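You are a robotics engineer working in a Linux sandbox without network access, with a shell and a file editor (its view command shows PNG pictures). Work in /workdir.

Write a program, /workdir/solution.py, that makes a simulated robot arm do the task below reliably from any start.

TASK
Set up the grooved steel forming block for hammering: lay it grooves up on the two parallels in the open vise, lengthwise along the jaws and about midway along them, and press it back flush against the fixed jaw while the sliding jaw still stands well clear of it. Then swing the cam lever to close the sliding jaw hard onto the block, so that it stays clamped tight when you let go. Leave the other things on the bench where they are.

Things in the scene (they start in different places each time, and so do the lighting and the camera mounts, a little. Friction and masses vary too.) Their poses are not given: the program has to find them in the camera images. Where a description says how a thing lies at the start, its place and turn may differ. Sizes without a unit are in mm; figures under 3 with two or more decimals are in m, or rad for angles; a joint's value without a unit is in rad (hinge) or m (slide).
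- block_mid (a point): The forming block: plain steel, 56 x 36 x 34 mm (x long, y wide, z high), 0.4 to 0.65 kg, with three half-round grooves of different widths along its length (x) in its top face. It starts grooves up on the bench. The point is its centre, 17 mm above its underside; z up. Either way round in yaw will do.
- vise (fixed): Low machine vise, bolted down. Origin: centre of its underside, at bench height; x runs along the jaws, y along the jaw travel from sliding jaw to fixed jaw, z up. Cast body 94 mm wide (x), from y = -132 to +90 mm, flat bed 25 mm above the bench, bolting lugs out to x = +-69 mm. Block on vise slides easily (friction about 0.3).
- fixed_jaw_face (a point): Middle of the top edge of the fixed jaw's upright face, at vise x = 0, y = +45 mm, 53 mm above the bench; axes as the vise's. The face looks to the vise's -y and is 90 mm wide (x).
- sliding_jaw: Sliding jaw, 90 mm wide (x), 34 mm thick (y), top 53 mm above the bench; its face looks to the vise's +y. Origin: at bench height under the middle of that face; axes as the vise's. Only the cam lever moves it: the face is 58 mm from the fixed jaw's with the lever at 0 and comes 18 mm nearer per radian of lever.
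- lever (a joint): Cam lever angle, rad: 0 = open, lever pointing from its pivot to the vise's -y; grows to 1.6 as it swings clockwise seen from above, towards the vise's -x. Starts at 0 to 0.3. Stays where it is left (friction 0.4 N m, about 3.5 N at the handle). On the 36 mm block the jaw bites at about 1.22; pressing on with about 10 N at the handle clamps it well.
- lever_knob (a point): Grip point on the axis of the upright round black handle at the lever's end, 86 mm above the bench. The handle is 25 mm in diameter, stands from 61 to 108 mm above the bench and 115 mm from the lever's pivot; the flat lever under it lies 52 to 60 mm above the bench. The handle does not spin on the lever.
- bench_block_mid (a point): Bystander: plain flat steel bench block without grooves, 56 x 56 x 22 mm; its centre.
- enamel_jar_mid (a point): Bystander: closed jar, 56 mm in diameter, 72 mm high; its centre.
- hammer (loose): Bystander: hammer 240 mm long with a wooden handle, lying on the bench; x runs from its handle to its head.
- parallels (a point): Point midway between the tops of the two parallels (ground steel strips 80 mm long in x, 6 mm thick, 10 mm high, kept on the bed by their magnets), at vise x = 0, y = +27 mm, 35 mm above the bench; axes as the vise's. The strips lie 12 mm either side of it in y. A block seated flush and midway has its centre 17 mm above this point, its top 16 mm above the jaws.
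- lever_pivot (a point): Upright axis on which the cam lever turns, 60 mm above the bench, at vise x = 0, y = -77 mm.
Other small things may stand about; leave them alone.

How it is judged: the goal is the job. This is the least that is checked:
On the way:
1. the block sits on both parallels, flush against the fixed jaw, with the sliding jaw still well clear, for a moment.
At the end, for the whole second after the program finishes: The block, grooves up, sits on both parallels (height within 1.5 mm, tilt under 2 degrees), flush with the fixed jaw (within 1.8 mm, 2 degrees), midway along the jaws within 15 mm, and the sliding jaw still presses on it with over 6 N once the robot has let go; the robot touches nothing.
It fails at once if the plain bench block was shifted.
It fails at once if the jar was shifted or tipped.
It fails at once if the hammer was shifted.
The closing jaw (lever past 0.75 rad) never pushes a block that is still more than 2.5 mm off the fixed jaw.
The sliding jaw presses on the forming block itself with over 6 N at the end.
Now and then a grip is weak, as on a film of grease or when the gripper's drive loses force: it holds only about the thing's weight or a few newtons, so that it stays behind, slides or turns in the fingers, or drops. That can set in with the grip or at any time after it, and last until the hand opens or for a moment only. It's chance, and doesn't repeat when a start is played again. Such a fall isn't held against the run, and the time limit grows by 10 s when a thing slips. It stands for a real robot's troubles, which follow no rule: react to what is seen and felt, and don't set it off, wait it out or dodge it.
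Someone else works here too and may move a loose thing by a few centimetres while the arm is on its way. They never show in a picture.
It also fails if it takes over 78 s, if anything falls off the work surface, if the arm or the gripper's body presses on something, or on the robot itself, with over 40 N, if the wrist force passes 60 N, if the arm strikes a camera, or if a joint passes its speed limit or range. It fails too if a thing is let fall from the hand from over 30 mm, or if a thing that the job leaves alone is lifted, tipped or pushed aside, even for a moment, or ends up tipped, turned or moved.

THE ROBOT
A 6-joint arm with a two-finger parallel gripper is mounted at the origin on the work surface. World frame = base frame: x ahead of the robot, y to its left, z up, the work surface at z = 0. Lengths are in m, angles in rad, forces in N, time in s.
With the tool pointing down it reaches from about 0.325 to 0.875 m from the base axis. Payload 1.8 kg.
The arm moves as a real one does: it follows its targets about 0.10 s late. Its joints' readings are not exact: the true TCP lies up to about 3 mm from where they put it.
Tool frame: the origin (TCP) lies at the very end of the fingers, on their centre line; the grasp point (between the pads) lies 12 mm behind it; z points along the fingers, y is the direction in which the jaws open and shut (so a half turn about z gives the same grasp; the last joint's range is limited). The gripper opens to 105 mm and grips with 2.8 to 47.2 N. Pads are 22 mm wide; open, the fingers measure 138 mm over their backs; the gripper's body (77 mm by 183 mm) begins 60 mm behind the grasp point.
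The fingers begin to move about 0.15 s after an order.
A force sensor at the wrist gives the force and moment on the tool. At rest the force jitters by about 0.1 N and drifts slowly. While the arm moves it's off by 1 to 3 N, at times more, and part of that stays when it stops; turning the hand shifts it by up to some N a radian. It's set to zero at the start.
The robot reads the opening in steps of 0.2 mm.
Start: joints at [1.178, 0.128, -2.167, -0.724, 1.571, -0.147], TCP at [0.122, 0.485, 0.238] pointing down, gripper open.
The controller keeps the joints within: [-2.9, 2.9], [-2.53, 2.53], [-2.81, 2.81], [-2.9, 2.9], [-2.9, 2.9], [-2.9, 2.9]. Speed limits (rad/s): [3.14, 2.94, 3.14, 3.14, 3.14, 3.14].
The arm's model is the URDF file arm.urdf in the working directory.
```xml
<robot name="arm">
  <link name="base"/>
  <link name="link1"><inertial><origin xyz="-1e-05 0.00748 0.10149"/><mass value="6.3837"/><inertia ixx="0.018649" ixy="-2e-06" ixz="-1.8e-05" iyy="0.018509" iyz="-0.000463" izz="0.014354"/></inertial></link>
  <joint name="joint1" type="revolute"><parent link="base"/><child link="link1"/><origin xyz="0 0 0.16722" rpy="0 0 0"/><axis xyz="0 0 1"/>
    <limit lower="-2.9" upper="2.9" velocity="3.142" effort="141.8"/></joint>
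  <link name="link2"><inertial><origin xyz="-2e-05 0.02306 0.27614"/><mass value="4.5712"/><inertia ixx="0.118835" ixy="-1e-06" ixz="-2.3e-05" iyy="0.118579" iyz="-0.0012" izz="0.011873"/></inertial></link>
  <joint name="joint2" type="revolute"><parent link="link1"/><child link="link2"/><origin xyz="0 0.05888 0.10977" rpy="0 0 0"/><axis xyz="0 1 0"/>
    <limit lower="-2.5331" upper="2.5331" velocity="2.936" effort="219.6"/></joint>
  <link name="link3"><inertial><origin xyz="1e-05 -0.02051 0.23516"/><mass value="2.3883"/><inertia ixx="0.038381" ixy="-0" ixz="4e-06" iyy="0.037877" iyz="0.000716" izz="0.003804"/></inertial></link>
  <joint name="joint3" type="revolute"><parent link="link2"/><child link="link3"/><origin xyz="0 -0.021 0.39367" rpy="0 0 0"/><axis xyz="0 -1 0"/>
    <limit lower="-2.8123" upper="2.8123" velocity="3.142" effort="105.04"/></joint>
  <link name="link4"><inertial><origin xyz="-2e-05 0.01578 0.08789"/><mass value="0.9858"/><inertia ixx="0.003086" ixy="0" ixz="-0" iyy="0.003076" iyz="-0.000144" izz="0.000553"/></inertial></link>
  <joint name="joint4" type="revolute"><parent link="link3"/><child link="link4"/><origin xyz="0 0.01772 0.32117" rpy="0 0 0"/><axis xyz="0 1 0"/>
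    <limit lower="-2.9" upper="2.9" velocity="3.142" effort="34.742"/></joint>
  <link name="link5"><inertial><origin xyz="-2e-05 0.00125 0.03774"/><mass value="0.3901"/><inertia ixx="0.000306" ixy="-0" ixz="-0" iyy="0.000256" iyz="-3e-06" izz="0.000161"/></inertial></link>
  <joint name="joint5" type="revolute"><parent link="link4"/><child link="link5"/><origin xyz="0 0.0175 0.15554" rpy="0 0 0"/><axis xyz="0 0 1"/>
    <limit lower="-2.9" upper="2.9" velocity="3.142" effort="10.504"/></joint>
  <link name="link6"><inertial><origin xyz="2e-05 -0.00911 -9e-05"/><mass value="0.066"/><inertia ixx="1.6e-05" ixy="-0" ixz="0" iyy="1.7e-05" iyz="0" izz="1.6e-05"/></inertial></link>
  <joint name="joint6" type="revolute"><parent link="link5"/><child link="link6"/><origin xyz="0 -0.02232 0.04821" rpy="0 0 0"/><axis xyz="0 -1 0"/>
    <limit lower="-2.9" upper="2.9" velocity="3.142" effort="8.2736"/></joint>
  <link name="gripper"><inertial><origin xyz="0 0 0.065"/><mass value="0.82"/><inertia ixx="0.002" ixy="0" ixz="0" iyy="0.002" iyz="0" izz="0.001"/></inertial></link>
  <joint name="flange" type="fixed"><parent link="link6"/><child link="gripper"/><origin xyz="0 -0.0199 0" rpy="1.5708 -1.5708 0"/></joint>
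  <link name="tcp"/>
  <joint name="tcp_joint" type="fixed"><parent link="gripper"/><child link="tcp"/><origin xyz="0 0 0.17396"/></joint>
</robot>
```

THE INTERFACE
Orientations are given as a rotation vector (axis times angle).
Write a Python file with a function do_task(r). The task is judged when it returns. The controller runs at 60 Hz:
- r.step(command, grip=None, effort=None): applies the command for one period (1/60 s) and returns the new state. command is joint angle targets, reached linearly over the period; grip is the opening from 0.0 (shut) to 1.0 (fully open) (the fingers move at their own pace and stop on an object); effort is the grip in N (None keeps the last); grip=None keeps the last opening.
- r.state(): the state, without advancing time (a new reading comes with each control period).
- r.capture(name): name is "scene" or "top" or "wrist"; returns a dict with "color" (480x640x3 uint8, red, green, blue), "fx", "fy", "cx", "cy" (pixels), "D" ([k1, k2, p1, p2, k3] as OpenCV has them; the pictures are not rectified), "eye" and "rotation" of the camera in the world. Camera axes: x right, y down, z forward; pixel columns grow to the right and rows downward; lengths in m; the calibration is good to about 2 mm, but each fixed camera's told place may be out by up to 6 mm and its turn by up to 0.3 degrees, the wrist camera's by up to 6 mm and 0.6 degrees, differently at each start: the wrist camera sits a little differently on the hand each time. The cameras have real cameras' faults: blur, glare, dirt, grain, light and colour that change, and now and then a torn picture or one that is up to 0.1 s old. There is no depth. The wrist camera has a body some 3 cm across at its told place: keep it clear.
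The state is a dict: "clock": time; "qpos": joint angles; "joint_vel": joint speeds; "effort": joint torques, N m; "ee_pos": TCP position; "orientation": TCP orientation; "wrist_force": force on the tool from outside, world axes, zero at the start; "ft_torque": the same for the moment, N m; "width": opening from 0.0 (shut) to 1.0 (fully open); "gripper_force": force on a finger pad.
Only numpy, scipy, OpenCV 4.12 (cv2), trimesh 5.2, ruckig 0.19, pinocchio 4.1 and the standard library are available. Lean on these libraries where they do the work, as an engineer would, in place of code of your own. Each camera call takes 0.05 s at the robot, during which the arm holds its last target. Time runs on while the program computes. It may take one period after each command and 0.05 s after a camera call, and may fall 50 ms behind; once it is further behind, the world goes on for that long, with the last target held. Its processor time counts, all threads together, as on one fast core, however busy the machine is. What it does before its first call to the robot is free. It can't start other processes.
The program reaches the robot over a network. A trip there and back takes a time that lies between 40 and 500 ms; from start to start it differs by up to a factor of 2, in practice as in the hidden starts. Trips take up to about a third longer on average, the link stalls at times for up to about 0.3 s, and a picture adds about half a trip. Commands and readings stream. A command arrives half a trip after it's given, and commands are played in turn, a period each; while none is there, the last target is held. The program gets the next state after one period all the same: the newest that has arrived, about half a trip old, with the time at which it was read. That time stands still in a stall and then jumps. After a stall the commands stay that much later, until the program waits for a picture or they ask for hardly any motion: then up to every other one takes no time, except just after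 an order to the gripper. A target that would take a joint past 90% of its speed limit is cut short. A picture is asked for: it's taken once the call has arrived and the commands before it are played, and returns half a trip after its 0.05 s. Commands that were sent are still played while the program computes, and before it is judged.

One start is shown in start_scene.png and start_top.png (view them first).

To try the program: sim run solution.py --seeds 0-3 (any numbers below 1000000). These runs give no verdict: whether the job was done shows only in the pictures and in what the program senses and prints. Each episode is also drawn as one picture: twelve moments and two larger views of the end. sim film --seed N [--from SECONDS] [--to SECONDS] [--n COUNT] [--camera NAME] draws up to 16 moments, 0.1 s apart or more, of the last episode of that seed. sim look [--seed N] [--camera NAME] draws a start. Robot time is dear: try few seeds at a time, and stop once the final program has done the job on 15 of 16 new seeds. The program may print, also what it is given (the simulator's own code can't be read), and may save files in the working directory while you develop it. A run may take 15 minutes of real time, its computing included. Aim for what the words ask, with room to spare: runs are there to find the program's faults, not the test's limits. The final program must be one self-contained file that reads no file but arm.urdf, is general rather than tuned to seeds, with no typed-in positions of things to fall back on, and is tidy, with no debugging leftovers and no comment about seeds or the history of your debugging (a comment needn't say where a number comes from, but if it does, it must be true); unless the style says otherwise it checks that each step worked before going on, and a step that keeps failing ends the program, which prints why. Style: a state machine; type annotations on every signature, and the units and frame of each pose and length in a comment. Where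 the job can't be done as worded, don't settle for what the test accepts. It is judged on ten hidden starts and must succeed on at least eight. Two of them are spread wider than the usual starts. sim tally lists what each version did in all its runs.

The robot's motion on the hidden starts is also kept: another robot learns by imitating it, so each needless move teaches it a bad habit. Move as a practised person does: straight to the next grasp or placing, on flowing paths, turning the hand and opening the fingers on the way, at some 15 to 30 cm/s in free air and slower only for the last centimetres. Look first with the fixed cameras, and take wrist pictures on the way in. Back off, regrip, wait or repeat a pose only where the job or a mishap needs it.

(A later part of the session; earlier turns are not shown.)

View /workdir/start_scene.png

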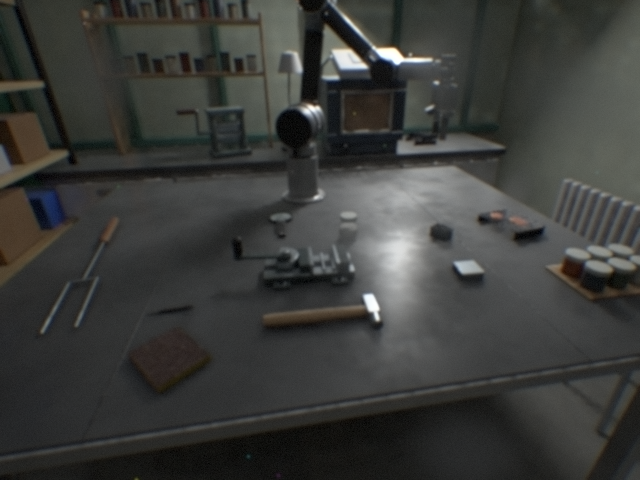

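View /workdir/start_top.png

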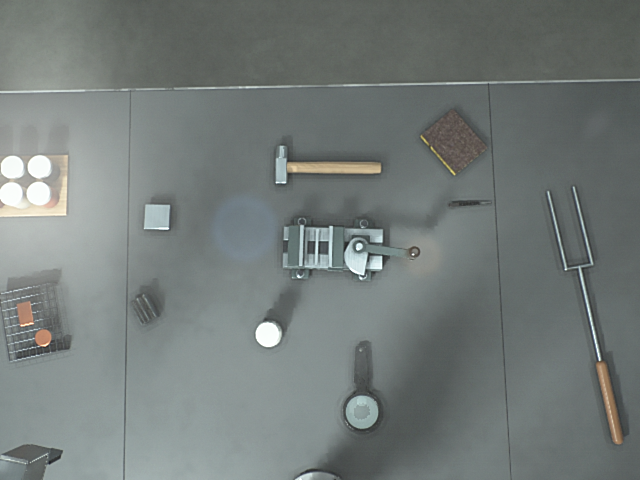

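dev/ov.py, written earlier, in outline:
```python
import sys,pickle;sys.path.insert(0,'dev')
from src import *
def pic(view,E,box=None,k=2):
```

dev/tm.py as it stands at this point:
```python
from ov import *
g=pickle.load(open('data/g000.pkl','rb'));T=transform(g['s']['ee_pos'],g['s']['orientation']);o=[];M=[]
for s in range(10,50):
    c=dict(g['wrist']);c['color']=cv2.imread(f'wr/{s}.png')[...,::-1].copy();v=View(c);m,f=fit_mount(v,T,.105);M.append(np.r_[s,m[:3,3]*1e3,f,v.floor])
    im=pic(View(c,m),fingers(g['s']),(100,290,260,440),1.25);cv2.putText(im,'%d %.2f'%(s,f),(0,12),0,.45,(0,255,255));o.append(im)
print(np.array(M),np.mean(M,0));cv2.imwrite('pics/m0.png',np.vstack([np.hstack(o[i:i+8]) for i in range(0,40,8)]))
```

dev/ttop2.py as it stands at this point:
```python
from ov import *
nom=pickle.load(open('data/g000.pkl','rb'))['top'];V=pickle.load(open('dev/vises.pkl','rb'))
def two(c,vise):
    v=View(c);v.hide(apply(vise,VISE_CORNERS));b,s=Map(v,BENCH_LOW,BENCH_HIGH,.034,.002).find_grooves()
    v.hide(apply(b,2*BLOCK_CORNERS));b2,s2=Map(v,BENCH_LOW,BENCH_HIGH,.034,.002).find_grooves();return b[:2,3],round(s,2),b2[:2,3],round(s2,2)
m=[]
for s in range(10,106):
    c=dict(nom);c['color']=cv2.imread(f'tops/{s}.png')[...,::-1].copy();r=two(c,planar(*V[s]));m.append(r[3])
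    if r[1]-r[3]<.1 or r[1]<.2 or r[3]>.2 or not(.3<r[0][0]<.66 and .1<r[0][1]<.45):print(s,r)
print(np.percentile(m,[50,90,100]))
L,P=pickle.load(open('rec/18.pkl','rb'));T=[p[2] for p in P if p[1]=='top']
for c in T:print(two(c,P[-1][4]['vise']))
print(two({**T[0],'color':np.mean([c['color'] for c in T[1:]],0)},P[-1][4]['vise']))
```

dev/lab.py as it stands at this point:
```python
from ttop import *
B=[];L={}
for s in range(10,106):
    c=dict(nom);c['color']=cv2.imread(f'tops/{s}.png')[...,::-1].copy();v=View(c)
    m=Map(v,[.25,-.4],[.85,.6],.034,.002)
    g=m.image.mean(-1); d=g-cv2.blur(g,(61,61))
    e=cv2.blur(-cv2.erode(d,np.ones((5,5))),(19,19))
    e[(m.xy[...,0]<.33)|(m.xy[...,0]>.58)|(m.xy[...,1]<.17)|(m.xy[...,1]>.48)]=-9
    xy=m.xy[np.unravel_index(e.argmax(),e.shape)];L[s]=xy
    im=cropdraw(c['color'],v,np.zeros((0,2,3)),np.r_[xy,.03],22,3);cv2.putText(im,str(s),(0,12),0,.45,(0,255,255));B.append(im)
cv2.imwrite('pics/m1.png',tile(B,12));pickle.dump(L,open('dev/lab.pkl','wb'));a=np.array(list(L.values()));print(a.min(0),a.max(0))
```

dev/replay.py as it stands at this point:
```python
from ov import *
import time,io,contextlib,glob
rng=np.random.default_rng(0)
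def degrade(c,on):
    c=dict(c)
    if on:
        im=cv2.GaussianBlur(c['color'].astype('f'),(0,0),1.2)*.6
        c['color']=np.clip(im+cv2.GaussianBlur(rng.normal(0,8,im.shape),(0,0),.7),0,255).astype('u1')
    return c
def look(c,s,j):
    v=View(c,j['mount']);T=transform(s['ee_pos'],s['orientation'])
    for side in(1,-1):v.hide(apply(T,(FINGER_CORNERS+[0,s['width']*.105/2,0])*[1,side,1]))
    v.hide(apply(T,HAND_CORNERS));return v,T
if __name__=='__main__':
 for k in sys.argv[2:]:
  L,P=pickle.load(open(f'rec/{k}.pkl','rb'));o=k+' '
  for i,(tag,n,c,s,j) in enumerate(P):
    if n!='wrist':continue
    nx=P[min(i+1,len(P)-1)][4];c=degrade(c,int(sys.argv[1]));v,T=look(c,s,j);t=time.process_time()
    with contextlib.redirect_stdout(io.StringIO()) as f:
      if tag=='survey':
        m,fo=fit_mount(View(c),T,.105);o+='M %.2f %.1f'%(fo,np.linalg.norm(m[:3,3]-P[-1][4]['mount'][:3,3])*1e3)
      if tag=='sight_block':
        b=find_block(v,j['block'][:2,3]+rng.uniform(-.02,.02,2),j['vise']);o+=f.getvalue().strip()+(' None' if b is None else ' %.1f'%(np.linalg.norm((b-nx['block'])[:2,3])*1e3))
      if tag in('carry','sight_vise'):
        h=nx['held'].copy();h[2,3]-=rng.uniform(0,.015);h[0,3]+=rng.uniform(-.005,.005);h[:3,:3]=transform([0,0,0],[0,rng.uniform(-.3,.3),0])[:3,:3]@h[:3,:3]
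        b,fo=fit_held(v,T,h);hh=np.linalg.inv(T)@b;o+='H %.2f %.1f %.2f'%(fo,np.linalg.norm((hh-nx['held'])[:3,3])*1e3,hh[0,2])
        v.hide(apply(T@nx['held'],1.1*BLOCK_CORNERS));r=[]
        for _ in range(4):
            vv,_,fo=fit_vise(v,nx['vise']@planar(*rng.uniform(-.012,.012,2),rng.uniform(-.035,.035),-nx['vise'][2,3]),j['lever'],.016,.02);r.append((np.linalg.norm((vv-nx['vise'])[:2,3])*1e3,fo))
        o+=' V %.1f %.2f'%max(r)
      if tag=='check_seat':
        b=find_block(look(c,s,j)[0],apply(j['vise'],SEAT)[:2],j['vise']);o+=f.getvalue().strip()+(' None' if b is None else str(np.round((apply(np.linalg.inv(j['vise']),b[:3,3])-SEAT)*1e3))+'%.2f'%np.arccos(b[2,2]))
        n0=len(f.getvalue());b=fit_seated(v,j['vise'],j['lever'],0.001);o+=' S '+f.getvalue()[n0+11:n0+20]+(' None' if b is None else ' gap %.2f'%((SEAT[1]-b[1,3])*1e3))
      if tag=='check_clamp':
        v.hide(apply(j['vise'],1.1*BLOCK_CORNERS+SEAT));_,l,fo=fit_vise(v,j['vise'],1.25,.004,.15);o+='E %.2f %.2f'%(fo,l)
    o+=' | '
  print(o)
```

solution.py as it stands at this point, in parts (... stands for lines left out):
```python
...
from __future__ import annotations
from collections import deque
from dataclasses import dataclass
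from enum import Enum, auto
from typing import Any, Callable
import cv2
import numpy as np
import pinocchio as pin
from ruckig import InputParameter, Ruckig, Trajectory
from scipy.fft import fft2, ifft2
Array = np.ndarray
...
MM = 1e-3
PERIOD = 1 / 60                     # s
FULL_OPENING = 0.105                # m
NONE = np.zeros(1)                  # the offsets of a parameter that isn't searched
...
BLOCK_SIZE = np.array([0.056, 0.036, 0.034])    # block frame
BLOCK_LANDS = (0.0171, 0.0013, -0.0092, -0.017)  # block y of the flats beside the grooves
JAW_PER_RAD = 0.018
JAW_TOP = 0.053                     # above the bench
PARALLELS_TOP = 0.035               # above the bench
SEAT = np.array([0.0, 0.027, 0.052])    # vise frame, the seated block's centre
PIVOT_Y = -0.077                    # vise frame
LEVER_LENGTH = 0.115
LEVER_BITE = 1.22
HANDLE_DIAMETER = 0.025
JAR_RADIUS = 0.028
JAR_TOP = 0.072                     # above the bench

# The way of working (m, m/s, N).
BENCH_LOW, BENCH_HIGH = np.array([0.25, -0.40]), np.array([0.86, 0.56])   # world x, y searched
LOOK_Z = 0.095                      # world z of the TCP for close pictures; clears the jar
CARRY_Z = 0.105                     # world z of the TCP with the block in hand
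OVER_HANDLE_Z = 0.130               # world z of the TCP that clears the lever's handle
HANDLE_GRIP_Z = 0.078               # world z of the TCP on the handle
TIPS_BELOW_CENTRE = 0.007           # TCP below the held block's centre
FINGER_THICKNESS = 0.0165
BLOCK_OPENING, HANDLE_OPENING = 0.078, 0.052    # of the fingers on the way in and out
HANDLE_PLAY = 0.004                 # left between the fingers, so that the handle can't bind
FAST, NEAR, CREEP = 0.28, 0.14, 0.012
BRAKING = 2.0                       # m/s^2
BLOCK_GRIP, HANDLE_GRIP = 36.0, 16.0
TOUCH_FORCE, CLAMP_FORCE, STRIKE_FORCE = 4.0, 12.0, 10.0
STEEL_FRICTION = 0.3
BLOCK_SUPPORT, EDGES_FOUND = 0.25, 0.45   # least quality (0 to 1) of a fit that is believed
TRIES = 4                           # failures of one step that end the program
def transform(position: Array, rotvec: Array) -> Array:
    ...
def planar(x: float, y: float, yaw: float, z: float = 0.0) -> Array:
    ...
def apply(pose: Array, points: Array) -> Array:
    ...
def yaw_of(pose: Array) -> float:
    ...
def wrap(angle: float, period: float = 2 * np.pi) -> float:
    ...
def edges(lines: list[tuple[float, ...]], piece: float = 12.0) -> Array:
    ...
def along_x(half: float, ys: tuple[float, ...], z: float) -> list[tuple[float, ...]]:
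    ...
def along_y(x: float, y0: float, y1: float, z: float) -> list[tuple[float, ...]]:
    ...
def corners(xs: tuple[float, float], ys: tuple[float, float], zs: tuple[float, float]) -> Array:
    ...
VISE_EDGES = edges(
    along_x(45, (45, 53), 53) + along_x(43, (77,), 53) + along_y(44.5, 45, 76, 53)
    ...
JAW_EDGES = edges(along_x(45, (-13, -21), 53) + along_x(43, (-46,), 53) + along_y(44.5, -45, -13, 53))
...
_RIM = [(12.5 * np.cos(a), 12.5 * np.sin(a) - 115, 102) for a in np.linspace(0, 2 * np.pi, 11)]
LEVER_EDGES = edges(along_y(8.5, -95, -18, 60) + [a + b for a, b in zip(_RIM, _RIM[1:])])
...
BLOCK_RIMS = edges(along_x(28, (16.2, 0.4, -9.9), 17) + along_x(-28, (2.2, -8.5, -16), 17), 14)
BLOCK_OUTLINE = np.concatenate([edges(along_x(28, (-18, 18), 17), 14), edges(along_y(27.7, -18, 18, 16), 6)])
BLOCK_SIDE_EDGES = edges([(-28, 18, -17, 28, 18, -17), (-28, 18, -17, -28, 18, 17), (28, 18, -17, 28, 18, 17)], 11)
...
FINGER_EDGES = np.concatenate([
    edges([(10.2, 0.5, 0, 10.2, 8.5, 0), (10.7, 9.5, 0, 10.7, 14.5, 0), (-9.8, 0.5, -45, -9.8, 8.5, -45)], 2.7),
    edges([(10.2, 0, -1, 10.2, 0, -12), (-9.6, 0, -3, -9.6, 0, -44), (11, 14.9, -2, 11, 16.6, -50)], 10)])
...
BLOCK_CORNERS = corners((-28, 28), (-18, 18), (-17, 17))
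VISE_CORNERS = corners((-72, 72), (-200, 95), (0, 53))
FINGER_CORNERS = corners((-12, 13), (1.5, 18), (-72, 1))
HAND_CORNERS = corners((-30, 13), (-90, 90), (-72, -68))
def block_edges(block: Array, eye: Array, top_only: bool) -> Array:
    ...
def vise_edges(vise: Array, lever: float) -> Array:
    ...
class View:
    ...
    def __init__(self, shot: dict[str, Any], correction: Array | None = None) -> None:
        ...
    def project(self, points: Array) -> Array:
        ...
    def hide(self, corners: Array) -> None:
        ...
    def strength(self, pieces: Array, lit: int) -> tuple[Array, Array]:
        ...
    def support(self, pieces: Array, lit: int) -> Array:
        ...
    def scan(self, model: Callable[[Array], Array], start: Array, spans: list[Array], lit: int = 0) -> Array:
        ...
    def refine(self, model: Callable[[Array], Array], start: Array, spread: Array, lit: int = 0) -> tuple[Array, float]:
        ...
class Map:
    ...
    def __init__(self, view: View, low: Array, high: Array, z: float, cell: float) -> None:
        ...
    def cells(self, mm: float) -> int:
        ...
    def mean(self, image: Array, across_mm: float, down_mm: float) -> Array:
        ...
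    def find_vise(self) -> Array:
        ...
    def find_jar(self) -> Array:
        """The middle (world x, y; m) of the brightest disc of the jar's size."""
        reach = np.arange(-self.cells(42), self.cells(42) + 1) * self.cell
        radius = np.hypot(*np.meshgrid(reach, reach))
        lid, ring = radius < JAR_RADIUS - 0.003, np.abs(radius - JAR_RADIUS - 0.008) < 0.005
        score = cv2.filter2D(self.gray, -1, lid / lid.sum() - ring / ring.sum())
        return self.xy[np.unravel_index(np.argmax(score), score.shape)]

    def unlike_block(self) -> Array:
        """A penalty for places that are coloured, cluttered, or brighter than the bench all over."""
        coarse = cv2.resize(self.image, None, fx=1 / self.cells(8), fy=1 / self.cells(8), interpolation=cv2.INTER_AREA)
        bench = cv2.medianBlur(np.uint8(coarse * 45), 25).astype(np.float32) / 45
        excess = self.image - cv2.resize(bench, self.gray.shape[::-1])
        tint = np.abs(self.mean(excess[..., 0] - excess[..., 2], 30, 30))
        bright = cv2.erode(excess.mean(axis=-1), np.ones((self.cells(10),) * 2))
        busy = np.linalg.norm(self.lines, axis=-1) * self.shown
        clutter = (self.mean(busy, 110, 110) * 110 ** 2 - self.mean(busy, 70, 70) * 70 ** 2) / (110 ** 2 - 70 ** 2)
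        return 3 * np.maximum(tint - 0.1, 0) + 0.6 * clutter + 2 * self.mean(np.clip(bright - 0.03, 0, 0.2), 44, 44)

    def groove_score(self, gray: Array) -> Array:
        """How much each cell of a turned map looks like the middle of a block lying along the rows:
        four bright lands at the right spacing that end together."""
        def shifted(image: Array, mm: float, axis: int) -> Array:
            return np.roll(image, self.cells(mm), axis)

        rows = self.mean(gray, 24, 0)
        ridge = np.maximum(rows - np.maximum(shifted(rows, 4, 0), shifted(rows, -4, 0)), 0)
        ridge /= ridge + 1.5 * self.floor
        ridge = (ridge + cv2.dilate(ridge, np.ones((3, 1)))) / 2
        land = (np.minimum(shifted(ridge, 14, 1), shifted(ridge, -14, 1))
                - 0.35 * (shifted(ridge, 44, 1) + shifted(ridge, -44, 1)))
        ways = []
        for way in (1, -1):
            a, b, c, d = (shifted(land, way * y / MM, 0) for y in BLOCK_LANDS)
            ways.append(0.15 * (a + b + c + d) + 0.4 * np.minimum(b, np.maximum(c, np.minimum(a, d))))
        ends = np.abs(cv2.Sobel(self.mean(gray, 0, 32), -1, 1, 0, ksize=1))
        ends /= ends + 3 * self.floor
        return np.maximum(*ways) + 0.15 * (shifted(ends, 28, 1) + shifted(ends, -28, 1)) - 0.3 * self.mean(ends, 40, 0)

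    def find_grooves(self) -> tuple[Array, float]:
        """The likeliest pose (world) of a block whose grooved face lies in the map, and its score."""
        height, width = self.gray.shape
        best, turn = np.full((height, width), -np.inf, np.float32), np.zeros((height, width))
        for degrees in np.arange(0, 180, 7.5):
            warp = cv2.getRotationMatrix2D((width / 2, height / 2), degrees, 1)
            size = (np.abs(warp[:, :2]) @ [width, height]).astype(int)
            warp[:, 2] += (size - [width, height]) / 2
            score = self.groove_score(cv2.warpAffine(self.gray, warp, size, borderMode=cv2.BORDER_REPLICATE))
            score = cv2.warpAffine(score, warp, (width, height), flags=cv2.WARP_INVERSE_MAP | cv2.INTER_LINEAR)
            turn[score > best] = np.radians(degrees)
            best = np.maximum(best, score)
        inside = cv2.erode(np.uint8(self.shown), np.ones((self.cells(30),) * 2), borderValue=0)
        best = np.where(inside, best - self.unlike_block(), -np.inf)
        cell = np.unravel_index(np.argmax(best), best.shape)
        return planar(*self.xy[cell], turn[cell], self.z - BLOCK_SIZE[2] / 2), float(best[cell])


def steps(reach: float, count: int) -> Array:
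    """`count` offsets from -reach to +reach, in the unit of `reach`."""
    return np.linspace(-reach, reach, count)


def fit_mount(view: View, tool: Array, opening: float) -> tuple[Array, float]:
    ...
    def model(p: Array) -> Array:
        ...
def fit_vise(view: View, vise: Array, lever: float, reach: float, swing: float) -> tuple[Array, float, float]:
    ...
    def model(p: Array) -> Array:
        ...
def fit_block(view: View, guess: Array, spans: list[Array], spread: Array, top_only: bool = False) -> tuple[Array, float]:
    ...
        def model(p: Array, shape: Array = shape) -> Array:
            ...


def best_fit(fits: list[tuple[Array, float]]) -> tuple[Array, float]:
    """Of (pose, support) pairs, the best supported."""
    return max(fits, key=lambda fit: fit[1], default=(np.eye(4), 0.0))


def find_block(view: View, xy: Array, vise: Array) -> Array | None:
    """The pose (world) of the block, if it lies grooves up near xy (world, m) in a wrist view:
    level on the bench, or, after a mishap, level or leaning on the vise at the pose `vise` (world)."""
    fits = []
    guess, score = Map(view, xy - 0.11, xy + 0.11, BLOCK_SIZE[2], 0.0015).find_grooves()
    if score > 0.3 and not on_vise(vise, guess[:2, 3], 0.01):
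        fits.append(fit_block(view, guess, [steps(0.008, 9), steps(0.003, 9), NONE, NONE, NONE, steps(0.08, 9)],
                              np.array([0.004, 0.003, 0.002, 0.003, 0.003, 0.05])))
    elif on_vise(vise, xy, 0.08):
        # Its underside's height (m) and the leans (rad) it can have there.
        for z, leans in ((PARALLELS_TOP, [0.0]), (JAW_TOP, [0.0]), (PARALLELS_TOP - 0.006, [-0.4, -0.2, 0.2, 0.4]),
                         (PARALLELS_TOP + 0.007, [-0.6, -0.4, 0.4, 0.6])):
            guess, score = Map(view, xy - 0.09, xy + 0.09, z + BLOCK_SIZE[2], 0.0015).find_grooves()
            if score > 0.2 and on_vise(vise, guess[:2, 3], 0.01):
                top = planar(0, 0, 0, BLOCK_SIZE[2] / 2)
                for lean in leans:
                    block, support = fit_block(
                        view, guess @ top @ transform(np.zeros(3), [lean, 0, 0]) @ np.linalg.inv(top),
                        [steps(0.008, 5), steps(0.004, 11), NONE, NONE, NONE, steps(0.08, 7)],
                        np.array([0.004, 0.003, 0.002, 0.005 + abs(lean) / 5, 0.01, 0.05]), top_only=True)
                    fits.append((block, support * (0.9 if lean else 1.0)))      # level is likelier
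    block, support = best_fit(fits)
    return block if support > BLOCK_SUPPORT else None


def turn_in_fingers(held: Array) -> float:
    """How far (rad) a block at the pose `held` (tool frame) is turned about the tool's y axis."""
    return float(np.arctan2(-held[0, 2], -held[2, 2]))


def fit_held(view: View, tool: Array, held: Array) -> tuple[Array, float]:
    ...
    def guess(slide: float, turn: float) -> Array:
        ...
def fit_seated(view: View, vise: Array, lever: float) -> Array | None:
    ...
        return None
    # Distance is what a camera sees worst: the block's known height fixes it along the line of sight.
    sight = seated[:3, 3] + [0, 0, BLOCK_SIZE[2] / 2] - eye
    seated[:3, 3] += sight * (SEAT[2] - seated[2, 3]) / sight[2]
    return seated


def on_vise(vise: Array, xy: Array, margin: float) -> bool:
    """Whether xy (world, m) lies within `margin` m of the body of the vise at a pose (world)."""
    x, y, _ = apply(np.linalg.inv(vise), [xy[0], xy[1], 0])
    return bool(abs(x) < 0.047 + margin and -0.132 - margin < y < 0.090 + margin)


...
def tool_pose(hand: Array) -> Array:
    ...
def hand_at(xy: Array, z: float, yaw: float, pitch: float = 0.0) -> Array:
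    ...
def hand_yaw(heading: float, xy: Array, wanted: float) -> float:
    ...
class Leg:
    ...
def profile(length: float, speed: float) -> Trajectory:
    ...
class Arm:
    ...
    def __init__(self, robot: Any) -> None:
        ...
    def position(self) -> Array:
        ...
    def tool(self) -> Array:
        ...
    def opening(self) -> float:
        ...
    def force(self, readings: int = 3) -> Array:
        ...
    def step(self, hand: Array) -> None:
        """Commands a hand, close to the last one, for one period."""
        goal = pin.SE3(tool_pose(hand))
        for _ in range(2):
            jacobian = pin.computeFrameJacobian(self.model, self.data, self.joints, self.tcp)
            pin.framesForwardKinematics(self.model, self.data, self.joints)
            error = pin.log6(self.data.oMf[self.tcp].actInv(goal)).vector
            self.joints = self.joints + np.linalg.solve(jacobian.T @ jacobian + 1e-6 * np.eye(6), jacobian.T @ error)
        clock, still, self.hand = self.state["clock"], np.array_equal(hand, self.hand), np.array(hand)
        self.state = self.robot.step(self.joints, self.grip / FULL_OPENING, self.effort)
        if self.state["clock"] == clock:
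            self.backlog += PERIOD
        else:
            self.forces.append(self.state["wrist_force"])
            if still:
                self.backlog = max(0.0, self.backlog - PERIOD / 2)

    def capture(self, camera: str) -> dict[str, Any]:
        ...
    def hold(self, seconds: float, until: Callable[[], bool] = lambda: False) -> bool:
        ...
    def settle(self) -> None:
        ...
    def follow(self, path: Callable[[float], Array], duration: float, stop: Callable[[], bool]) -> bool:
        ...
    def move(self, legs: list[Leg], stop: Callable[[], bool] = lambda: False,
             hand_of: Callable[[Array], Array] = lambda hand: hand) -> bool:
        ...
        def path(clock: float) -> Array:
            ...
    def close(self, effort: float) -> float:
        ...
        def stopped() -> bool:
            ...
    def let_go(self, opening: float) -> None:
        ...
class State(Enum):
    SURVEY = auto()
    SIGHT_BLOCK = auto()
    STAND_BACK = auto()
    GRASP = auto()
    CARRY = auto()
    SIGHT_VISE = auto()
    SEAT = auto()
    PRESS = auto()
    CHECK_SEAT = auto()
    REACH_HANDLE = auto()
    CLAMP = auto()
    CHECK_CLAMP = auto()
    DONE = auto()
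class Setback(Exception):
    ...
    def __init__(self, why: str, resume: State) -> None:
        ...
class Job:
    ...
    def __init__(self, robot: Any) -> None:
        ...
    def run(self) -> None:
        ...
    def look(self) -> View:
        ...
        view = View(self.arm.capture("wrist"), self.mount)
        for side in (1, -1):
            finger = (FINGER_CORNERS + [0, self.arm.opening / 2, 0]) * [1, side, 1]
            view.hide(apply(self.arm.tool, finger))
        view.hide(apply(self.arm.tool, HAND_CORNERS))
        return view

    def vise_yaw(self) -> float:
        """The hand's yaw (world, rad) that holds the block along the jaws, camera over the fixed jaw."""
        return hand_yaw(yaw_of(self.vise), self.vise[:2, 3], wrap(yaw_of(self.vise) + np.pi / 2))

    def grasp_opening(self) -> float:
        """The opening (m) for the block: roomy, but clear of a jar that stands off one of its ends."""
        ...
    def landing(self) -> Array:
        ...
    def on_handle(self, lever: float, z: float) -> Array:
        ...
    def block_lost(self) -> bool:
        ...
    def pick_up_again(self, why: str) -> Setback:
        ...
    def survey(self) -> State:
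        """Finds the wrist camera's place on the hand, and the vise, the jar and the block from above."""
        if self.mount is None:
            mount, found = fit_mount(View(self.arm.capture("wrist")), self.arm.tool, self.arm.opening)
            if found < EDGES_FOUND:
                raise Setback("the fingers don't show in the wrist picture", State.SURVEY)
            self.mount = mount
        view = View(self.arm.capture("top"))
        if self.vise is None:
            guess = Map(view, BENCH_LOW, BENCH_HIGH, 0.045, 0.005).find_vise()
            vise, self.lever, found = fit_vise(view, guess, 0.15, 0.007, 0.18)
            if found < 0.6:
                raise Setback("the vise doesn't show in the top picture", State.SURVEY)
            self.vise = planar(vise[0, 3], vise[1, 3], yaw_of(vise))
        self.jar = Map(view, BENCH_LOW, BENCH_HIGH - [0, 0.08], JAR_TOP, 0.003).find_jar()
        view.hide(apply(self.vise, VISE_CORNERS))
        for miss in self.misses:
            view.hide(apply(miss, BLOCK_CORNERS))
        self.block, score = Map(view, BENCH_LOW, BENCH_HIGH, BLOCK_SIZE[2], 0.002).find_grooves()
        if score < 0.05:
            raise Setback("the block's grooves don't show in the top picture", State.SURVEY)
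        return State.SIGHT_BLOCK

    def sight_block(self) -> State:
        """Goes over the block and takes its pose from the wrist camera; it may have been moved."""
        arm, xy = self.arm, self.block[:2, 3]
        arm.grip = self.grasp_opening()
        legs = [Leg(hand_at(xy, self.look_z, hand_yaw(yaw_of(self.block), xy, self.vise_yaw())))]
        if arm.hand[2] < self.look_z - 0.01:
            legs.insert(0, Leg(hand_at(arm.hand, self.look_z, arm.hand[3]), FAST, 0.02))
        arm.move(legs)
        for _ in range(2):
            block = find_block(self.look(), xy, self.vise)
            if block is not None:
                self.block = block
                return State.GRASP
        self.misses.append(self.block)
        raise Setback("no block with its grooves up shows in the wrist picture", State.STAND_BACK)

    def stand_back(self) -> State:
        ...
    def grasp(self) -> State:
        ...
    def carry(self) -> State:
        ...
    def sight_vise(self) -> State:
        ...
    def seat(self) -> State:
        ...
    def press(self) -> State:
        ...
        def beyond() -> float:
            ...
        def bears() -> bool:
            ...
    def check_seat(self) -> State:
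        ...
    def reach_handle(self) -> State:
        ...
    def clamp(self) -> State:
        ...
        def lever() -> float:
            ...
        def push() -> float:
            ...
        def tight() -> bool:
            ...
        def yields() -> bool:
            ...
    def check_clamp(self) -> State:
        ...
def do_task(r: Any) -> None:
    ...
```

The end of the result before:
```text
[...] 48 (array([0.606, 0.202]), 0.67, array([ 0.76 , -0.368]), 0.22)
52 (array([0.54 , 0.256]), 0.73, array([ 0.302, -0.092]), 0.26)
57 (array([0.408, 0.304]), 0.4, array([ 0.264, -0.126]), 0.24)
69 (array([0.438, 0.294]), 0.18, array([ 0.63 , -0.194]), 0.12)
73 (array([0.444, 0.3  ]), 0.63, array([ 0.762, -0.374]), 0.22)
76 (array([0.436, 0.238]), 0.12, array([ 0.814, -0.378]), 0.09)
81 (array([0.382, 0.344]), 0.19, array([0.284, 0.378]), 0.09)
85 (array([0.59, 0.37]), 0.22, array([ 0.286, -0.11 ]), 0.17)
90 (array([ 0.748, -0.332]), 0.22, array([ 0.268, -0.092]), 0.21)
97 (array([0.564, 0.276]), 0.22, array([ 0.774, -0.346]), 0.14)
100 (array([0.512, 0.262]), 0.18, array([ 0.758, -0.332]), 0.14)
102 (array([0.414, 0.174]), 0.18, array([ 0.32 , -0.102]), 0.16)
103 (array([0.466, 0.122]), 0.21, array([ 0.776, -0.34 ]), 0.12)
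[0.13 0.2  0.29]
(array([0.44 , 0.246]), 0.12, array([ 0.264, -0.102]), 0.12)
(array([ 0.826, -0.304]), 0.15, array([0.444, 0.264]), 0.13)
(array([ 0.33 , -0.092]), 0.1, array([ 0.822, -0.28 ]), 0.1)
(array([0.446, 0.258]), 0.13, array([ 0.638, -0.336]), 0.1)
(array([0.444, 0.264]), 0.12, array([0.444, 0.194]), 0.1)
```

```bash
cd /workdir; cat > dev/feat.py <<'E'
from ov import *
from scipy.optimize import minimize
nom=pickle.load(open('data/g000.pkl','rb'))['top'];V=pickle.load(open('dev/vises.pkl','rb'))
def feats(m):
    H,W=m.gray.shape;S=[]
    for d in np.arange(0,180,7.5):
        warp=cv2.getRotationMatrix2D((W/2,H/2),d,1);size=(np.abs(warp[:,:2])@[W,H]).astype(int);warp[:,2]+=(size-[W,H])/2
        S.append(cv2.warpAffine(m.groove_score(cv2.warpAffine(m.gray,warp,size,borderMode=cv2.BORDER_REPLICATE)),warp,(W,H),flags=cv2.WARP_INVERSE_MAP|1))
    S=np.array(S)
    coarse=cv2.resize(m.image,None,fx=1/4,fy=1/4,interpolation=cv2.INTER_AREA);bench=cv2.medianBlur(np.uint8(coarse*45),25).astype('f')/45
    ex=m.image-cv2.resize(bench,(W,H));g=ex.mean(-1)
    tint=np.abs(m.mean(ex[...,0]-ex[...,2],30,30));busy=np.linalg.norm(m.lines,axis=-1)*m.shown
    clutter=(m.mean(busy,110,110)*110**2-m.mean(busy,70,70)*70**2)/(110**2-70**2)
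    bright=m.mean(np.clip(cv2.erode(g,np.ones((5,5)))-.03,0,.2),44,44)
    contrast=m.mean(np.minimum(np.abs(m.mean(g,8,8)),.12),70,70)
    r=np.hypot(*np.mgrid[-32:33,-32:33]);ring=np.uint8(np.abs(r-27)<1)
    sm=m.mean(g,6,6);rough=np.hypot(cv2.Sobel(sm,-1,1,0)/8,cv2.Sobel(sm,-1,0,1)/8)*m.shown
    ro=cv2.dilate(m.mean(np.minimum(rough,.1),20,20),ring)
    F=dict(S=S.max(0),Smean=S.mean(0),tint=np.maximum(tint-.1,0),tintmax=np.clip(cv2.dilate(tint,np.ones((21,21)))-.1,0,.3),clutter=clutter,bright=bright,bare=np.maximum(.05-contrast,0),ringrough=ro,dark=np.maximum(-m.mean(g,24,24)-.35,0),busyin=m.mean(busy,40,40))
    return F
D=[]
for s in range(10,106):
    c=dict(nom);c['color']=cv2.imread(f'tops/{s}.png')[...,::-1].copy();v=View(c);v.hide(apply(planar(*V[s]),VISE_CORNERS));m=Map(v,BENCH_LOW,BENCH_HIGH,.034,.002);F=feats(m)
    inside=cv2.erode(np.uint8(m.shown),np.ones((15,15)),borderValue=0)>0
    sc=np.where(inside,F['S']-3*F['tint']-.6*F['clutter']-2*F['bright']-3*F['bare'],-9)
    x,y=m.xy[...,0],m.xy[...,1];c0=np.unravel_index(np.where((x>.31)&(x<.66)&(y>.1)&(y<.45),sc,-9).argmax(),sc.shape)
    A=np.dstack(list(F.values()));far=(np.linalg.norm(m.xy-m.xy[c0],axis=-1)>.05)&inside
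    pk=far&(F['S']>=cv2.dilate(F['S'],np.ones((5,5))))&(F['S']>.06)
    D.append((s,A[c0],A[pk],m.xy[pk]))
pickle.dump((list(F),D),open('dev/feat.pkl','wb'))
E
python3 dev/feat.py; cat > dev/fit.py <<'E'
import pickle,numpy as np
from scipy.optimize import minimize
from scipy.special import logsumexp
np.set_printoptions(precision=2,suppress=True,linewidth=200)
N,D=pickle.load(open('dev/feat.pkl','rb'));print(N)
def marg(w): return np.array([p@w-(n@w).max() for s,p,n,xy in D])
def rep(w):
    m=marg(w);i=np.argsort(m)[:6];print(w,m[i],[D[k][0] for k in i],[np.round(D[k][3][(D[k][2]@w).argmax()],2).tolist() for k in i],'pos',np.percentile([d[1]@w for d in D],[0,5,25]),'neg',np.percentile([(d[2]@w).max() for d in D],[50,100]))
rep(np.array([1,0,-3,0,-.6,-2,-3,0,0,0]))
for use in ([1,2,3,4,5,6,7,8,9],[3,5,6,7,8],[3,4,5,6,7,8],[1,3,5,6,7,8],[3,5,6,7],[3,5,7,8,9]):
    def full(x): w=np.zeros(10);w[0]=1;w[use]=x;return w
    sd=np.vstack([d[2] for d in D]).std(0)[use]
    r=minimize(lambda x:sum(logsumexp(np.r_[0,(n-p)@full(x)/.04]) for s,p,n,xy in D)+300*np.sum((x*sd)**2),np.zeros(len(use)));rep(full(r.x))
E
python3 dev/fit.py
```

```text
['S', 'Smean', 'tint', 'tintmax', 'clutter', 'bright', 'bare', 'ringrough', 'dark', 'busyin']
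[ 1.   0.  -3.   0.  -0.6 -2.  -3.   0.   0.   0. ] [-0.07 -0.03  0.03  0.03  0.04  0.04] [37, 90, 76, 102, 46, 100] [[0.74, -0.37], [0.75, -0.33], [0.81, -0.38], [0.31, -0.1], [0.39, 0.54], [0.76, -0.33]] pos [0.12 0.18 0.31] neg [0.12 0.29]
[ 1.    1.83 -0.56 -0.53 -0.31 -2.15 -3.21 -0.62 -0.6   0.36] [0.06 0.1  0.11 0.13 0.13 0.15] [69, 25, 76, 97, 37, 102] [[0.49, 0.07], [0.34, -0.11], [0.73, -0.02], [0.78, -0.32], [0.75, -0.36], [0.83, -0.27]] pos [0.24 0.47 0.69] neg [0.39 0.58]
[ 1.    0.    0.   -1.47  0.   -2.37 -6.55 -1.39 -0.16  0.  ] [0.01 0.01 0.04 0.04 0.05 0.06] [69, 90, 76, 89, 37, 85] [[0.63, -0.19], [0.27, -0.09], [0.28, -0.26], [0.81, -0.37], [0.74, -0.37], [0.27, 0.16]] pos [0.11 0.22 0.38] neg [0.18 0.39]
[ 1.    0.    0.   -1.1  -0.27 -2.5  -7.06 -0.86 -0.16  0.  ] [0.   0.03 0.03 0.04 0.06 0.06] [90, 69, 37, 76, 102, 85] [[0.27, -0.09], [0.63, -0.19], [0.74, -0.37], [0.28, -0.26], [0.31, -0.1], [0.27, 0.16]] pos [0.13 0.19 0.35] neg [0.12 0.31]
[ 1.    2.39  0.   -0.96  0.   -3.19 -4.83 -1.5  -0.23  0.  ] [-0.05  0.06  0.07  0.08  0.08  0.08] [69, 76, 97, 25, 81, 37] [[0.63, -0.19], [0.73, -0.02], [0.78, -0.32], [0.34, -0.11], [0.82, -0.36], [0.46, 0.09]] pos [0.11 0.36 0.53] neg [0.32 0.47]
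[ 1.    0.    0.   -1.47  0.   -2.36 -6.52 -1.5   0.    0.  ] [0.   0.01 0.04 0.04 0.05 0.05] [69, 90, 76, 89, 57, 102] [[0.63, -0.19], [0.27, -0.09], [0.28, -0.26], [0.81, -0.37], [0.26, -0.13], [0.31, -0.1]] pos [0.1  0.23 0.38] neg [0.19 0.4 ]
[ 1.    0.    0.   -1.37  0.   -2.    0.   -1.37 -0.52  0.43] [-0.01  0.    0.02  0.05  0.05  0.06] [57, 102, 16, 44, 72, 69] [[0.26, -0.13], [0.26, -0.1], [0.42, 0.54], [0.26, -0.12], [0.78, -0.39], [0.66, -0.35]] pos [0.22 0.4  0.68] neg [0.44 0.71]
```

```bash
cd /workdir; cat > dev/fit2.py <<'E'
exec(open('dev/fit.py').read().split('rep(np.array([1,0,-3')[0])
D=[(s,p,n[k],xy[k]) for s,p,n,xy in D for k in [(np.hypot(*xy.T)>.32)&(np.hypot(*xy.T)<.88)]]
for w in ([1,0,0,-1,-.4,-2.2,-4,-.7,-.6,.3],[1,1.5,0,-1,-.4,-2.2,-4,-.7,-.6,.3],[1,1.5,0,-1,-.6,-2.2,-3,0,-.6,.3],[1,1.5,0,-1,-.6,-2.2,0,0,-.6,.4],[1,0,0,-1.2,-.6,-2.2,-3,0,-.6,.3]): rep(np.array(w))
for use in ([1,2,3,4,5,6,7,8,9],[1,3,4,5,8,9],[1,3,4,5,6,8,9],[3,4,5,6,8,9]):
    def full(x): w=np.zeros(10);w[0]=1;w[use]=x;return w
    sd=np.vstack([d[2] for d in D]).std(0)[use]
    r=minimize(lambda x:sum(logsumexp(np.r_[0,(n-p)@full(x)/.04]) for s,p,n,xy in D)+200*np.sum((x*sd)**2),np.zeros(len(use)));rep(full(r.x))
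E
python3 dev/fit2.py
```

```text
['S', 'Smean', 'tint', 'tintmax', 'clutter', 'bright', 'bare', 'ringrough', 'dark', 'busyin']
[ 1.   0.   0.  -1.  -0.4 -2.2 -4.  -0.7 -0.6  0.3] [0.06 0.08 0.09 0.09 0.1  0.1 ] [37, 76, 102, 69, 14, 16] [[0.74, -0.37], [0.34, -0.09], [0.31, -0.1], [0.63, -0.19], [0.82, -0.28], [0.46, 0.54]] pos [0.2  0.32 0.52] neg [0.25 0.4 ]
[ 1.   1.5  0.  -1.  -0.4 -2.2 -4.  -0.7 -0.6  0.3] [0.06 0.1  0.12 0.14 0.15 0.15] [69, 76, 25, 97, 37, 102] [[0.63, -0.19], [0.34, -0.09], [0.34, -0.11], [0.78, -0.32], [0.75, -0.36], [0.81, -0.26]] pos [0.21 0.41 0.61] neg [0.29 0.47]
[ 1.   1.5  0.  -1.  -0.6 -2.2 -3.   0.  -0.6  0.3] [0.07 0.08 0.11 0.16 0.16 0.16] [69, 76, 25, 102, 85, 100] [[0.48, 0.06], [0.34, -0.09], [0.34, -0.11], [0.31, -0.1], [0.44, 0.12], [0.45, 0.16]] pos [0.24 0.4  0.6 ] neg [0.27 0.47]
[ 1.   1.5  0.  -1.  -0.6 -2.2  0.   0.  -0.6  0.4] [0.08 0.09 0.1  0.15 0.16 0.17] [69, 76, 25, 102, 89, 97] [[0.49, 0.07], [0.34, -0.09], [0.34, -0.11], [0.31, -0.09], [0.33, -0.1], [0.77, -0.32]] pos [0.26 0.45 0.67] neg [0.32 0.53]
[ 1.   0.   0.  -1.2 -0.6 -2.2 -3.   0.  -0.6  0.3] [0.06 0.08 0.08 0.1  0.11 0.12] [76, 102, 14, 37, 69, 89] [[0.34, -0.09], [0.67, -0.32], [0.36, -0.08], [0.82, 0.05], [0.49, 0.07], [0.33, -0.1]] pos [0.2  0.32 0.51] neg [0.24 0.36]
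[ 1.    1.85 -0.64 -0.57 -0.32 -2.23 -3.68 -0.65 -0.71  0.42] [0.06 0.11 0.12 0.14 0.14 0.15] [69, 76, 25, 97, 37, 102] [[0.49, 0.07], [0.34, -0.09], [0.34, -0.11], [0.78, -0.32], [0.75, -0.36], [0.83, -0.27]] pos [0.25 0.5  0.73] neg [0.41 0.62]
[ 1.    2.21  0.   -0.67 -0.36 -2.31  0.    0.   -0.8   0.5 ] [0.07 0.09 0.1  0.11 0.13 0.14] [69, 76, 25, 14, 97, 102] [[0.49, 0.07], [0.84, -0.12], [0.34, -0.11], [0.82, -0.28], [0.78, -0.32], [0.81, -0.26]] pos [0.32 0.57 0.81] neg [0.52 0.71]
[ 1.    1.95  0.   -0.7  -0.41 -2.26 -3.45  0.   -0.75  0.42] [0.07 0.09 0.1  0.12 0.13 0.14] [69, 76, 25, 14, 97, 102] [[0.49, 0.07], [0.73, -0.02], [0.34, -0.11], [0.82, -0.28], [0.78, -0.32], [0.81, -0.26]] pos [0.29 0.51 0.75] neg [0.44 0.62]
[ 1.    0.    0.   -1.02 -0.52 -2.39 -4.4   0.   -0.61  0.42] [0.06 0.07 0.07 0.09 0.09 0.11] [14, 102, 76, 37, 16, 89] [[0.8, 0.1], [0.31, -0.09], [0.34, -0.09], [0.82, 0.05], [0.42, 0.54], [0.33, -0.1]] pos [0.24 0.38 0.6 ] neg [0.32 0.47]
```

```bash
cd /workdir; python3 - <<'E'
s=open('dev/src.py').read()
def rep(a,b,n=1):
    global s
    assert s.count(a)==n,(s.count(a),a); s=s.replace(a,b)
a=s.index("    def unlike_block(");b=s.index("    def groove_score(")
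s=s[:a]+'''    def likeness(self) -> Array:
        """How much each place looks like a lone piece of patterned steel. It counts against a place
        if it's coloured, bright all over, black, bare bench, or part of something bigger."""
        coarse = cv2.resize(self.image, None, fx=1 / self.cells(8), fy=1 / self.cells(8), interpolation=cv2.INTER_AREA)
        bench = cv2.medianBlur(np.uint8(coarse * 45), 25).astype(np.float32) / 45
        color = self.image - cv2.resize(bench, self.gray.shape[::-1])
        gray = color.mean(axis=-1)
        tint = cv2.dilate(np.abs(self.mean(color[..., 0] - color[..., 2], 30, 30)), np.ones((self.cells(42),) * 2))
        bright = self.mean(np.clip(cv2.erode(gray, np.ones((self.cells(10),) * 2)) - 0.03, 0, 0.2), 44, 44)
        black = np.maximum(-self.mean(gray, 24, 24) - 0.35, 0)
        bare = np.maximum(0.05 - self.mean(np.minimum(np.abs(self.mean(gray, 8, 8)), 0.12), 70, 70), 0)
        busy = np.linalg.norm(self.lines, axis=-1) * self.shown
        around = (self.mean(busy, 110, 110) * 110 ** 2 - self.mean(busy, 70, 70) * 70 ** 2) / (110 ** 2 - 70 ** 2)
        return (0.3 * self.mean(busy, 40, 40) - np.clip(tint - 0.1, 0, 0.3) - 2.2 * bright - 0.6 * black
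                - 3 * bare - 0.6 * around)

'''+s[b:]
a=s.index("    def find_grooves(");b=s.index("def steps(")
s=s[:a]+'''    def find_grooves(self, allowed: Array, from_afar: bool = False) -> tuple[Array, float]:
        """The likeliest pose (world) of a block with its grooved face on an allowed cell, and its
        score. From afar the grooves are faint, so the place's general look counts as well."""
        height, width = self.gray.shape
        yaws, scores = np.arange(0, 180, 7.5), []
        for degrees in yaws:
            warp = cv2.getRotationMatrix2D((width / 2, height / 2), degrees, 1)
            size = (np.abs(warp[:, :2]) @ [width, height]).astype(int)
            warp[:, 2] += (size - [width, height]) / 2
            score = self.groove_score(cv2.warpAffine(self.gray, warp, size, borderMode=cv2.BORDER_REPLICATE))
            scores.append(cv2.warpAffine(score, warp, (width, height), flags=cv2.WARP_INVERSE_MAP | cv2.INTER_LINEAR))
        best = np.max(scores, axis=0)
        if from_afar:
            best += 1.5 * np.mean(scores, axis=0) + self.likeness()
        inside = cv2.erode(np.uint8(self.shown), np.ones((self.cells(30),) * 2), borderValue=0) > 0
        best[~(inside & allowed)] = -np.inf
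        cell = np.unravel_index(np.argmax(best), best.shape)
        yaw = np.radians(yaws[np.argmax([score[cell] for score in scores])])
        return planar(*self.xy[cell], yaw, self.z - BLOCK_SIZE[2] / 2), float(best[cell])


'''+s[b:]
a=s.index("def find_block(");b=s.index("def turn_in_fingers(")
s=s[:a]+'''def find_on_bench(view: View, xy: Array, reach: float, vise: Array) -> tuple[Array, float]:
    """The pose (world) and support of a block standing grooves up on the bench within `reach` m of
    xy (world, m) in a wrist view. `vise` is the vise's pose (world)."""
    area = Map(view, xy - reach, xy + reach, BLOCK_SIZE[2], 0.0015)
    guess, score = area.find_grooves(~on_vise(vise, area.xy, 0.015))
    print('bench', round(score, 2), end=' ')  #DBG
    if score < 0.45:
        return guess, 0.0
    return fit_block(view, guess, [steps(0.008, 9), steps(0.003, 9), NONE, NONE, NONE, steps(0.08, 9)],
                     np.array([0.004, 0.003, 0.002, 0.003, 0.003, 0.05]))


def find_on_vise(view: View, xy: Array, vise: Array) -> tuple[Array, float]:
    """The pose (world) and support of a block that has come to lie grooves up, level or leaning,
    near xy (world, m) on the vise at the pose `vise` (world), in a wrist view."""
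    fits, top = [], planar(0, 0, 0, BLOCK_SIZE[2] / 2)
    # Heights (m) of its underside, and the leans (rad) it can have there.
    for z, leans in ((PARALLELS_TOP, [0.0]), (JAW_TOP, [0.0]), (PARALLELS_TOP - 0.006, [-0.4, -0.2, 0.2, 0.4]),
                     (PARALLELS_TOP + 0.007, [-0.6, -0.4, 0.4, 0.6])):
        area = Map(view, xy - 0.09, xy + 0.09, z + BLOCK_SIZE[2], 0.0015)
        guess, score = area.find_grooves(on_vise(vise, area.xy, 0.01))
        print('onvise', round(score, 2), end=' ')  #DBG
        for lean in leans if score > 0.35 else []:
            block, support = fit_block(view, guess @ top @ transform(np.zeros(3), [lean, 0, 0]) @ np.linalg.inv(top),
                                       [steps(0.006, 7), steps(0.004, 11), NONE, NONE, NONE, steps(0.08, 7)],
                                       np.array([0.004, 0.003, 0.002, 0.005 + abs(lean) / 5, 0.01, 0.05]), top_only=True)
            fits.append((block, support * (0.9 if lean else 1.0)))      # level is likelier
    return best_fit(fits)


'''+s[b:]
a=s.index("def on_vise(");b=s.index("# ----",a)
s=s[:a]+'''def on_vise(vise: Array, xy: Array, margin: float) -> Array:
    """Whether points (..., 2; world, m) lie within `margin` m of the body of the vise at a pose (world)."""
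    local = (xy - vise[:2, 3]) @ vise[:2, :2]
    return (np.abs(local[..., 0]) < 0.047 + margin) & (np.abs(local[..., 1] + 0.021) < 0.111 + margin)


'''+s[b:]
a=s.index("        b = Map(view, BENCH_LOW");b=s.index("    def vise_yaw(")
s=s[:a]+'''        bench = Map(view, BENCH_LOW, BENCH_HIGH, BLOCK_SIZE[2], 0.002)
        radius = np.linalg.norm(bench.xy, axis=-1)
        return bench.find_grooves((radius > REACH[0]) & (radius < REACH[1]), from_afar=True)

'''+s[b:]
rep("LOOK_Z = 0.095 ","REACH = (0.315, 0.875)              # from the base axis, with the tool pointing down\nLOOK_Z = 0.095 ")
rep("if score < 0.2:     # faint","print('top block', self.block[:2, 3], round(score, 2), self.jar)  #DBG\n        if score < 0.45:    # faint")
rep("        if score < 0.05:\n","            print('top block', self.block[:2, 3], round(score, 2))  #DBG\n        if score < 0.12:\n")
a=s.index("        for _ in range(2):\n            block = find_block");b=s.index("        self.misses.append")
s=s[:a]+'''        for reach in (0.1, 0.2):
            view = self.look()
            block, support = find_on_bench(view, xy, reach, self.vise)
            if support < BLOCK_SUPPORT and on_vise(self.vise, xy, 0.08):
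                block, support = find_on_vise(view, xy, self.vise)
            print('support', round(support, 2), 'moved', (block[:3, 3] - self.block[:3, 3]) * 1e3, round(wrap(yaw_of(block) - yaw_of(self.block), np.pi), 3), block[:3, 2])  #DBG
            if support >= BLOCK_SUPPORT:
                self.block = block
                return State.GRASP if np.linalg.norm(block[:2, 3] - xy) < 0.07 else State.SIGHT_BLOCK
'''+s[b:]
open('dev/src.py','w').write(s)
s=open('dev/replay.py').read()
s=s.replace("b=find_block(v,j['block'][:2,3]+rng.uniform(-.02,.02,2),j['vise']);o+=","b,su=find_on_bench(v,j['block'][:2,3]+rng.uniform(-.02,.02,2),.2,j['vise']);b=b if su else None;o+=")
s=s.replace("b=find_block(look(c,s,j)[0],apply(j['vise'],SEAT)[:2],j['vise']);o+=f.getvalue().strip()","find_on_bench(v,apply(j['vise'],SEAT)[:2],.2,j['vise']);b,su=find_on_vise(v,apply(j['vise'],SEAT)[:2],j['vise']);o+=f.getvalue().strip().replace('onvise ','')")
open('dev/replay.py','w').write(s)
E
python3 dev/replay.py 0 0 1 2 3 4 5 6 7 11 12 13 14 15 16 17 18; python3 dev/replay.py 1 4 5 11 12 13 14 15
```

```text
0 M 0.89 0.4 | bench 0.98 0.0 | H 0.87 1.8 0.01 V 0.1 0.88 | bench 0.28 0.85 0.92 0.82 0.94[ 2. -0.  0.]0.00 S 0.83 0.81 gap 0.55 | E 0.56 1.22 | 
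1 M 0.94 0.7 | bench 0.9 0.2 | H 0.81 0.8 0.01 V 0.1 0.73 | bench 0.24 0.76 0.99 0.84 0.86[ 0. -1. -1.]0.00 S 0.72 0.8  gap 0.15 | E 0.71 1.24 | 
2 M 0.97 0.3 | bench 1.08 0.1 | H 0.85 2.2 0.01 V 0.3 0.91 | bench 0.32 0.79 0.85 0.76 0.83[ 2. -1. -2.]0.00 S 0.79 0.9  gap -0.46 | E 0.72 1.24 | 
3 M 0.86 0.5 | bench 1.01 0.0 | H 0.76 1.6 0.01 V 0.2 0.87 | bench 0.22 0.7 0.77 0.72 0.75[ 3. -1. -1.]0.00 S 0.78 0.73 gap -0.21 | E 0.66 1.23 | 
4 M 0.86 0.1 | bench 0.91 0.2 | H 0.76 1.9 0.00 V 0.1 0.85 | bench 0.27 0.56 0.72 0.61 0.76[ 4. 11. 19.]0.00 S 0.62 0.74 gap 0.18 | E 0.65 1.23 | 
5 M 0.86 0.4 | bench 0.9 0.1 | bench 0.92 0.1 | H 0.84 5.4 -0.06 V 0.1 0.79 | bench 0.28 0.76 0.79 0.68 0.73[ 1. -1. -1.]0.00 S 0.8 0.74  gap 0.40 | E 0.69 1.22 | 
6 M 0.89 0.1 | bench 0.98 0.1 | H 0.79 2.0 -0.01 V 0.3 0.66 | bench 0.2 0.85 0.76 0.84 0.92[ 8. -1. -1.]0.00 S 0.75 0.84 gap 0.10 | E 0.75 1.24 | 
7 M 0.92 0.2 | bench 1.0 0.1 | H 0.82 2.6 0.00 V 0.2 0.78 | bench 0.29 0.67 0.72 0.67 0.82[ 1. -1. -1.]0.00 S 0.71 0.89 gap -0.17 | E 0.69 1.23 | 
11 M 0.86 0.1 | bench 0.76 322.5 | H 0.62 1.1 0.01 V 0.2 0.78 | bench 0.17 0.7 0.64 0.67 0.68[ 1. -1. -1.]0.00 S 0.59 0.81 gap -0.27 | E 0.67 1.23 | 
12 M 0.83 0.0 | bench 0.94 461.0 | H 0.73 0.8 0.01 V 0.1 0.79 | bench 0.15 0.79 0.85 0.75 0.83[ 4. -0. -1.]0.00 S 0.69 0.76 gap 0.09 | E 0.70 1.23 | 
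13 M 0.81 0.1 | bench 0.94 218.7 | H 0.68 0.2 0.00 V 0.3 0.65 | bench 0.25 0.98 0.94 0.94 0.97[ 1. -1. -1.]0.00 S 0.73 0.79 gap -0.08 | E 0.76 1.24 | 
14 M 0.89 0.1 | bench 0.8 366.7 | H 0.73 1.3 0.00 V 0.2 0.74 | bench 0.2 0.8 0.94 0.72 0.84[ 1. -1. -2.]0.00 S 0.73 0.8  gap 0.36 | E 0.70 1.23 | 
15 M 0.81 0.0 | bench 0.83 417.2 | H 0.84 1.8 0.00 V 0.0 0.79 | bench 0.26 0.87 0.71 0.79 0.89[ 2. -1. -1.]0.00 S 0.83 0.73 gap 0.15 | E 0.74 1.23 | 
16 M 0.89 0.1 | bench 1.0 299.9 | H 0.84 2.4 0.00 V 0.0 0.90 | bench 0.27 0.84 0.79 0.72 0.89[ 3. -1. -1.]0.00 S 0.78 0.81 gap 0.21 | E 0.71 1.22 | 
17 M 0.89 0.1 | bench 0.81 241.4 | H 0.75 1.6 0.01 V 0.4 0.63 | bench 0.21 0.86 0.9 0.79 0.84[-0. -0. -2.]0.00 S 0.74 0.79 gap -0.32 | E 0.80 1.22 | 
18 M 0.94 0.1 | bench 0.97 129.6 | bench 0.99 129.7 | bench 0.49 17.5 | bench 0.51 60.3 | bench 0.17 None | bench 0.18 None | bench 0.91 126.1 | bench 0.98 125.9 | 
4 M 0.92 0.2 | bench 0.72 0.4 | H 0.48 1.4 0.01 V 0.4 0.73 | bench 0.15 0.44 0.55 0.43 0.52[ 2. -1. -1.]0.00 S 0.3 0.6 [ gap -0.04 | E 0.57 1.23 | 
5 M 0.89 0.1 | bench 0.61 0.3 | bench 0.71 0.1 | H 0.51 1.1 0.02 V 0.5 0.73 | bench 0.23 0.62 0.62 0.56 0.67[ 1. -1. -1.]0.00 S 0.45 0.6  gap 0.25 | E 0.62 1.22 | 
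11 M 0.92 0.4 | bench 0.69 322.5 | H 0.52 1.6 0.00 V 0.4 0.60 | bench 0.16 0.71 0.65 0.68 0.69[ 1. -1. -1.]0.00 S 0.48 0.73 gap -0.37 | E 0.61 1.23 | 
12 M 0.83 0.1 | bench 0.78 461.1 | H 0.44 1.1 0.01 V 0.2 0.69 | bench 0.12 0.63 0.71 0.63 0.64[9. 0. 0.]0.00 S 0.4 0.66  gap 0.16 | E 0.52 1.24 | 
13 M 0.75 0.7 | bench 0.79 218.8 | H 0.38 0.2 0.01 V 0.4 0.54 | bench 0.21 0.83 0.8 0.8 0.81[ 2. -1. -1.]0.00 S 0.44 0.73 gap -0.11 | E 0.48 1.23 | 
14 M 0.86 0.3 | bench 0.71 366.8 | H 0.45 16.7 -0.20 V 0.1 0.67 | bench 0.17 0.73 0.83 0.69 0.78[ 1. -1. -2.]0.00 S 0.44 0.73 gap 0.18 | E 0.61 1.23 | 
15 M 0.56 0.6 | bench 0.56 418.4 | H 0.52 1.1 0.00 V 0.4 0.65 | bench 0.17 0.68 0.58 0.6 0.74[ 2. -1. -1.]0.00 S 0.48 0.69 gap 0.21 | E 0.69 1.23 |
```

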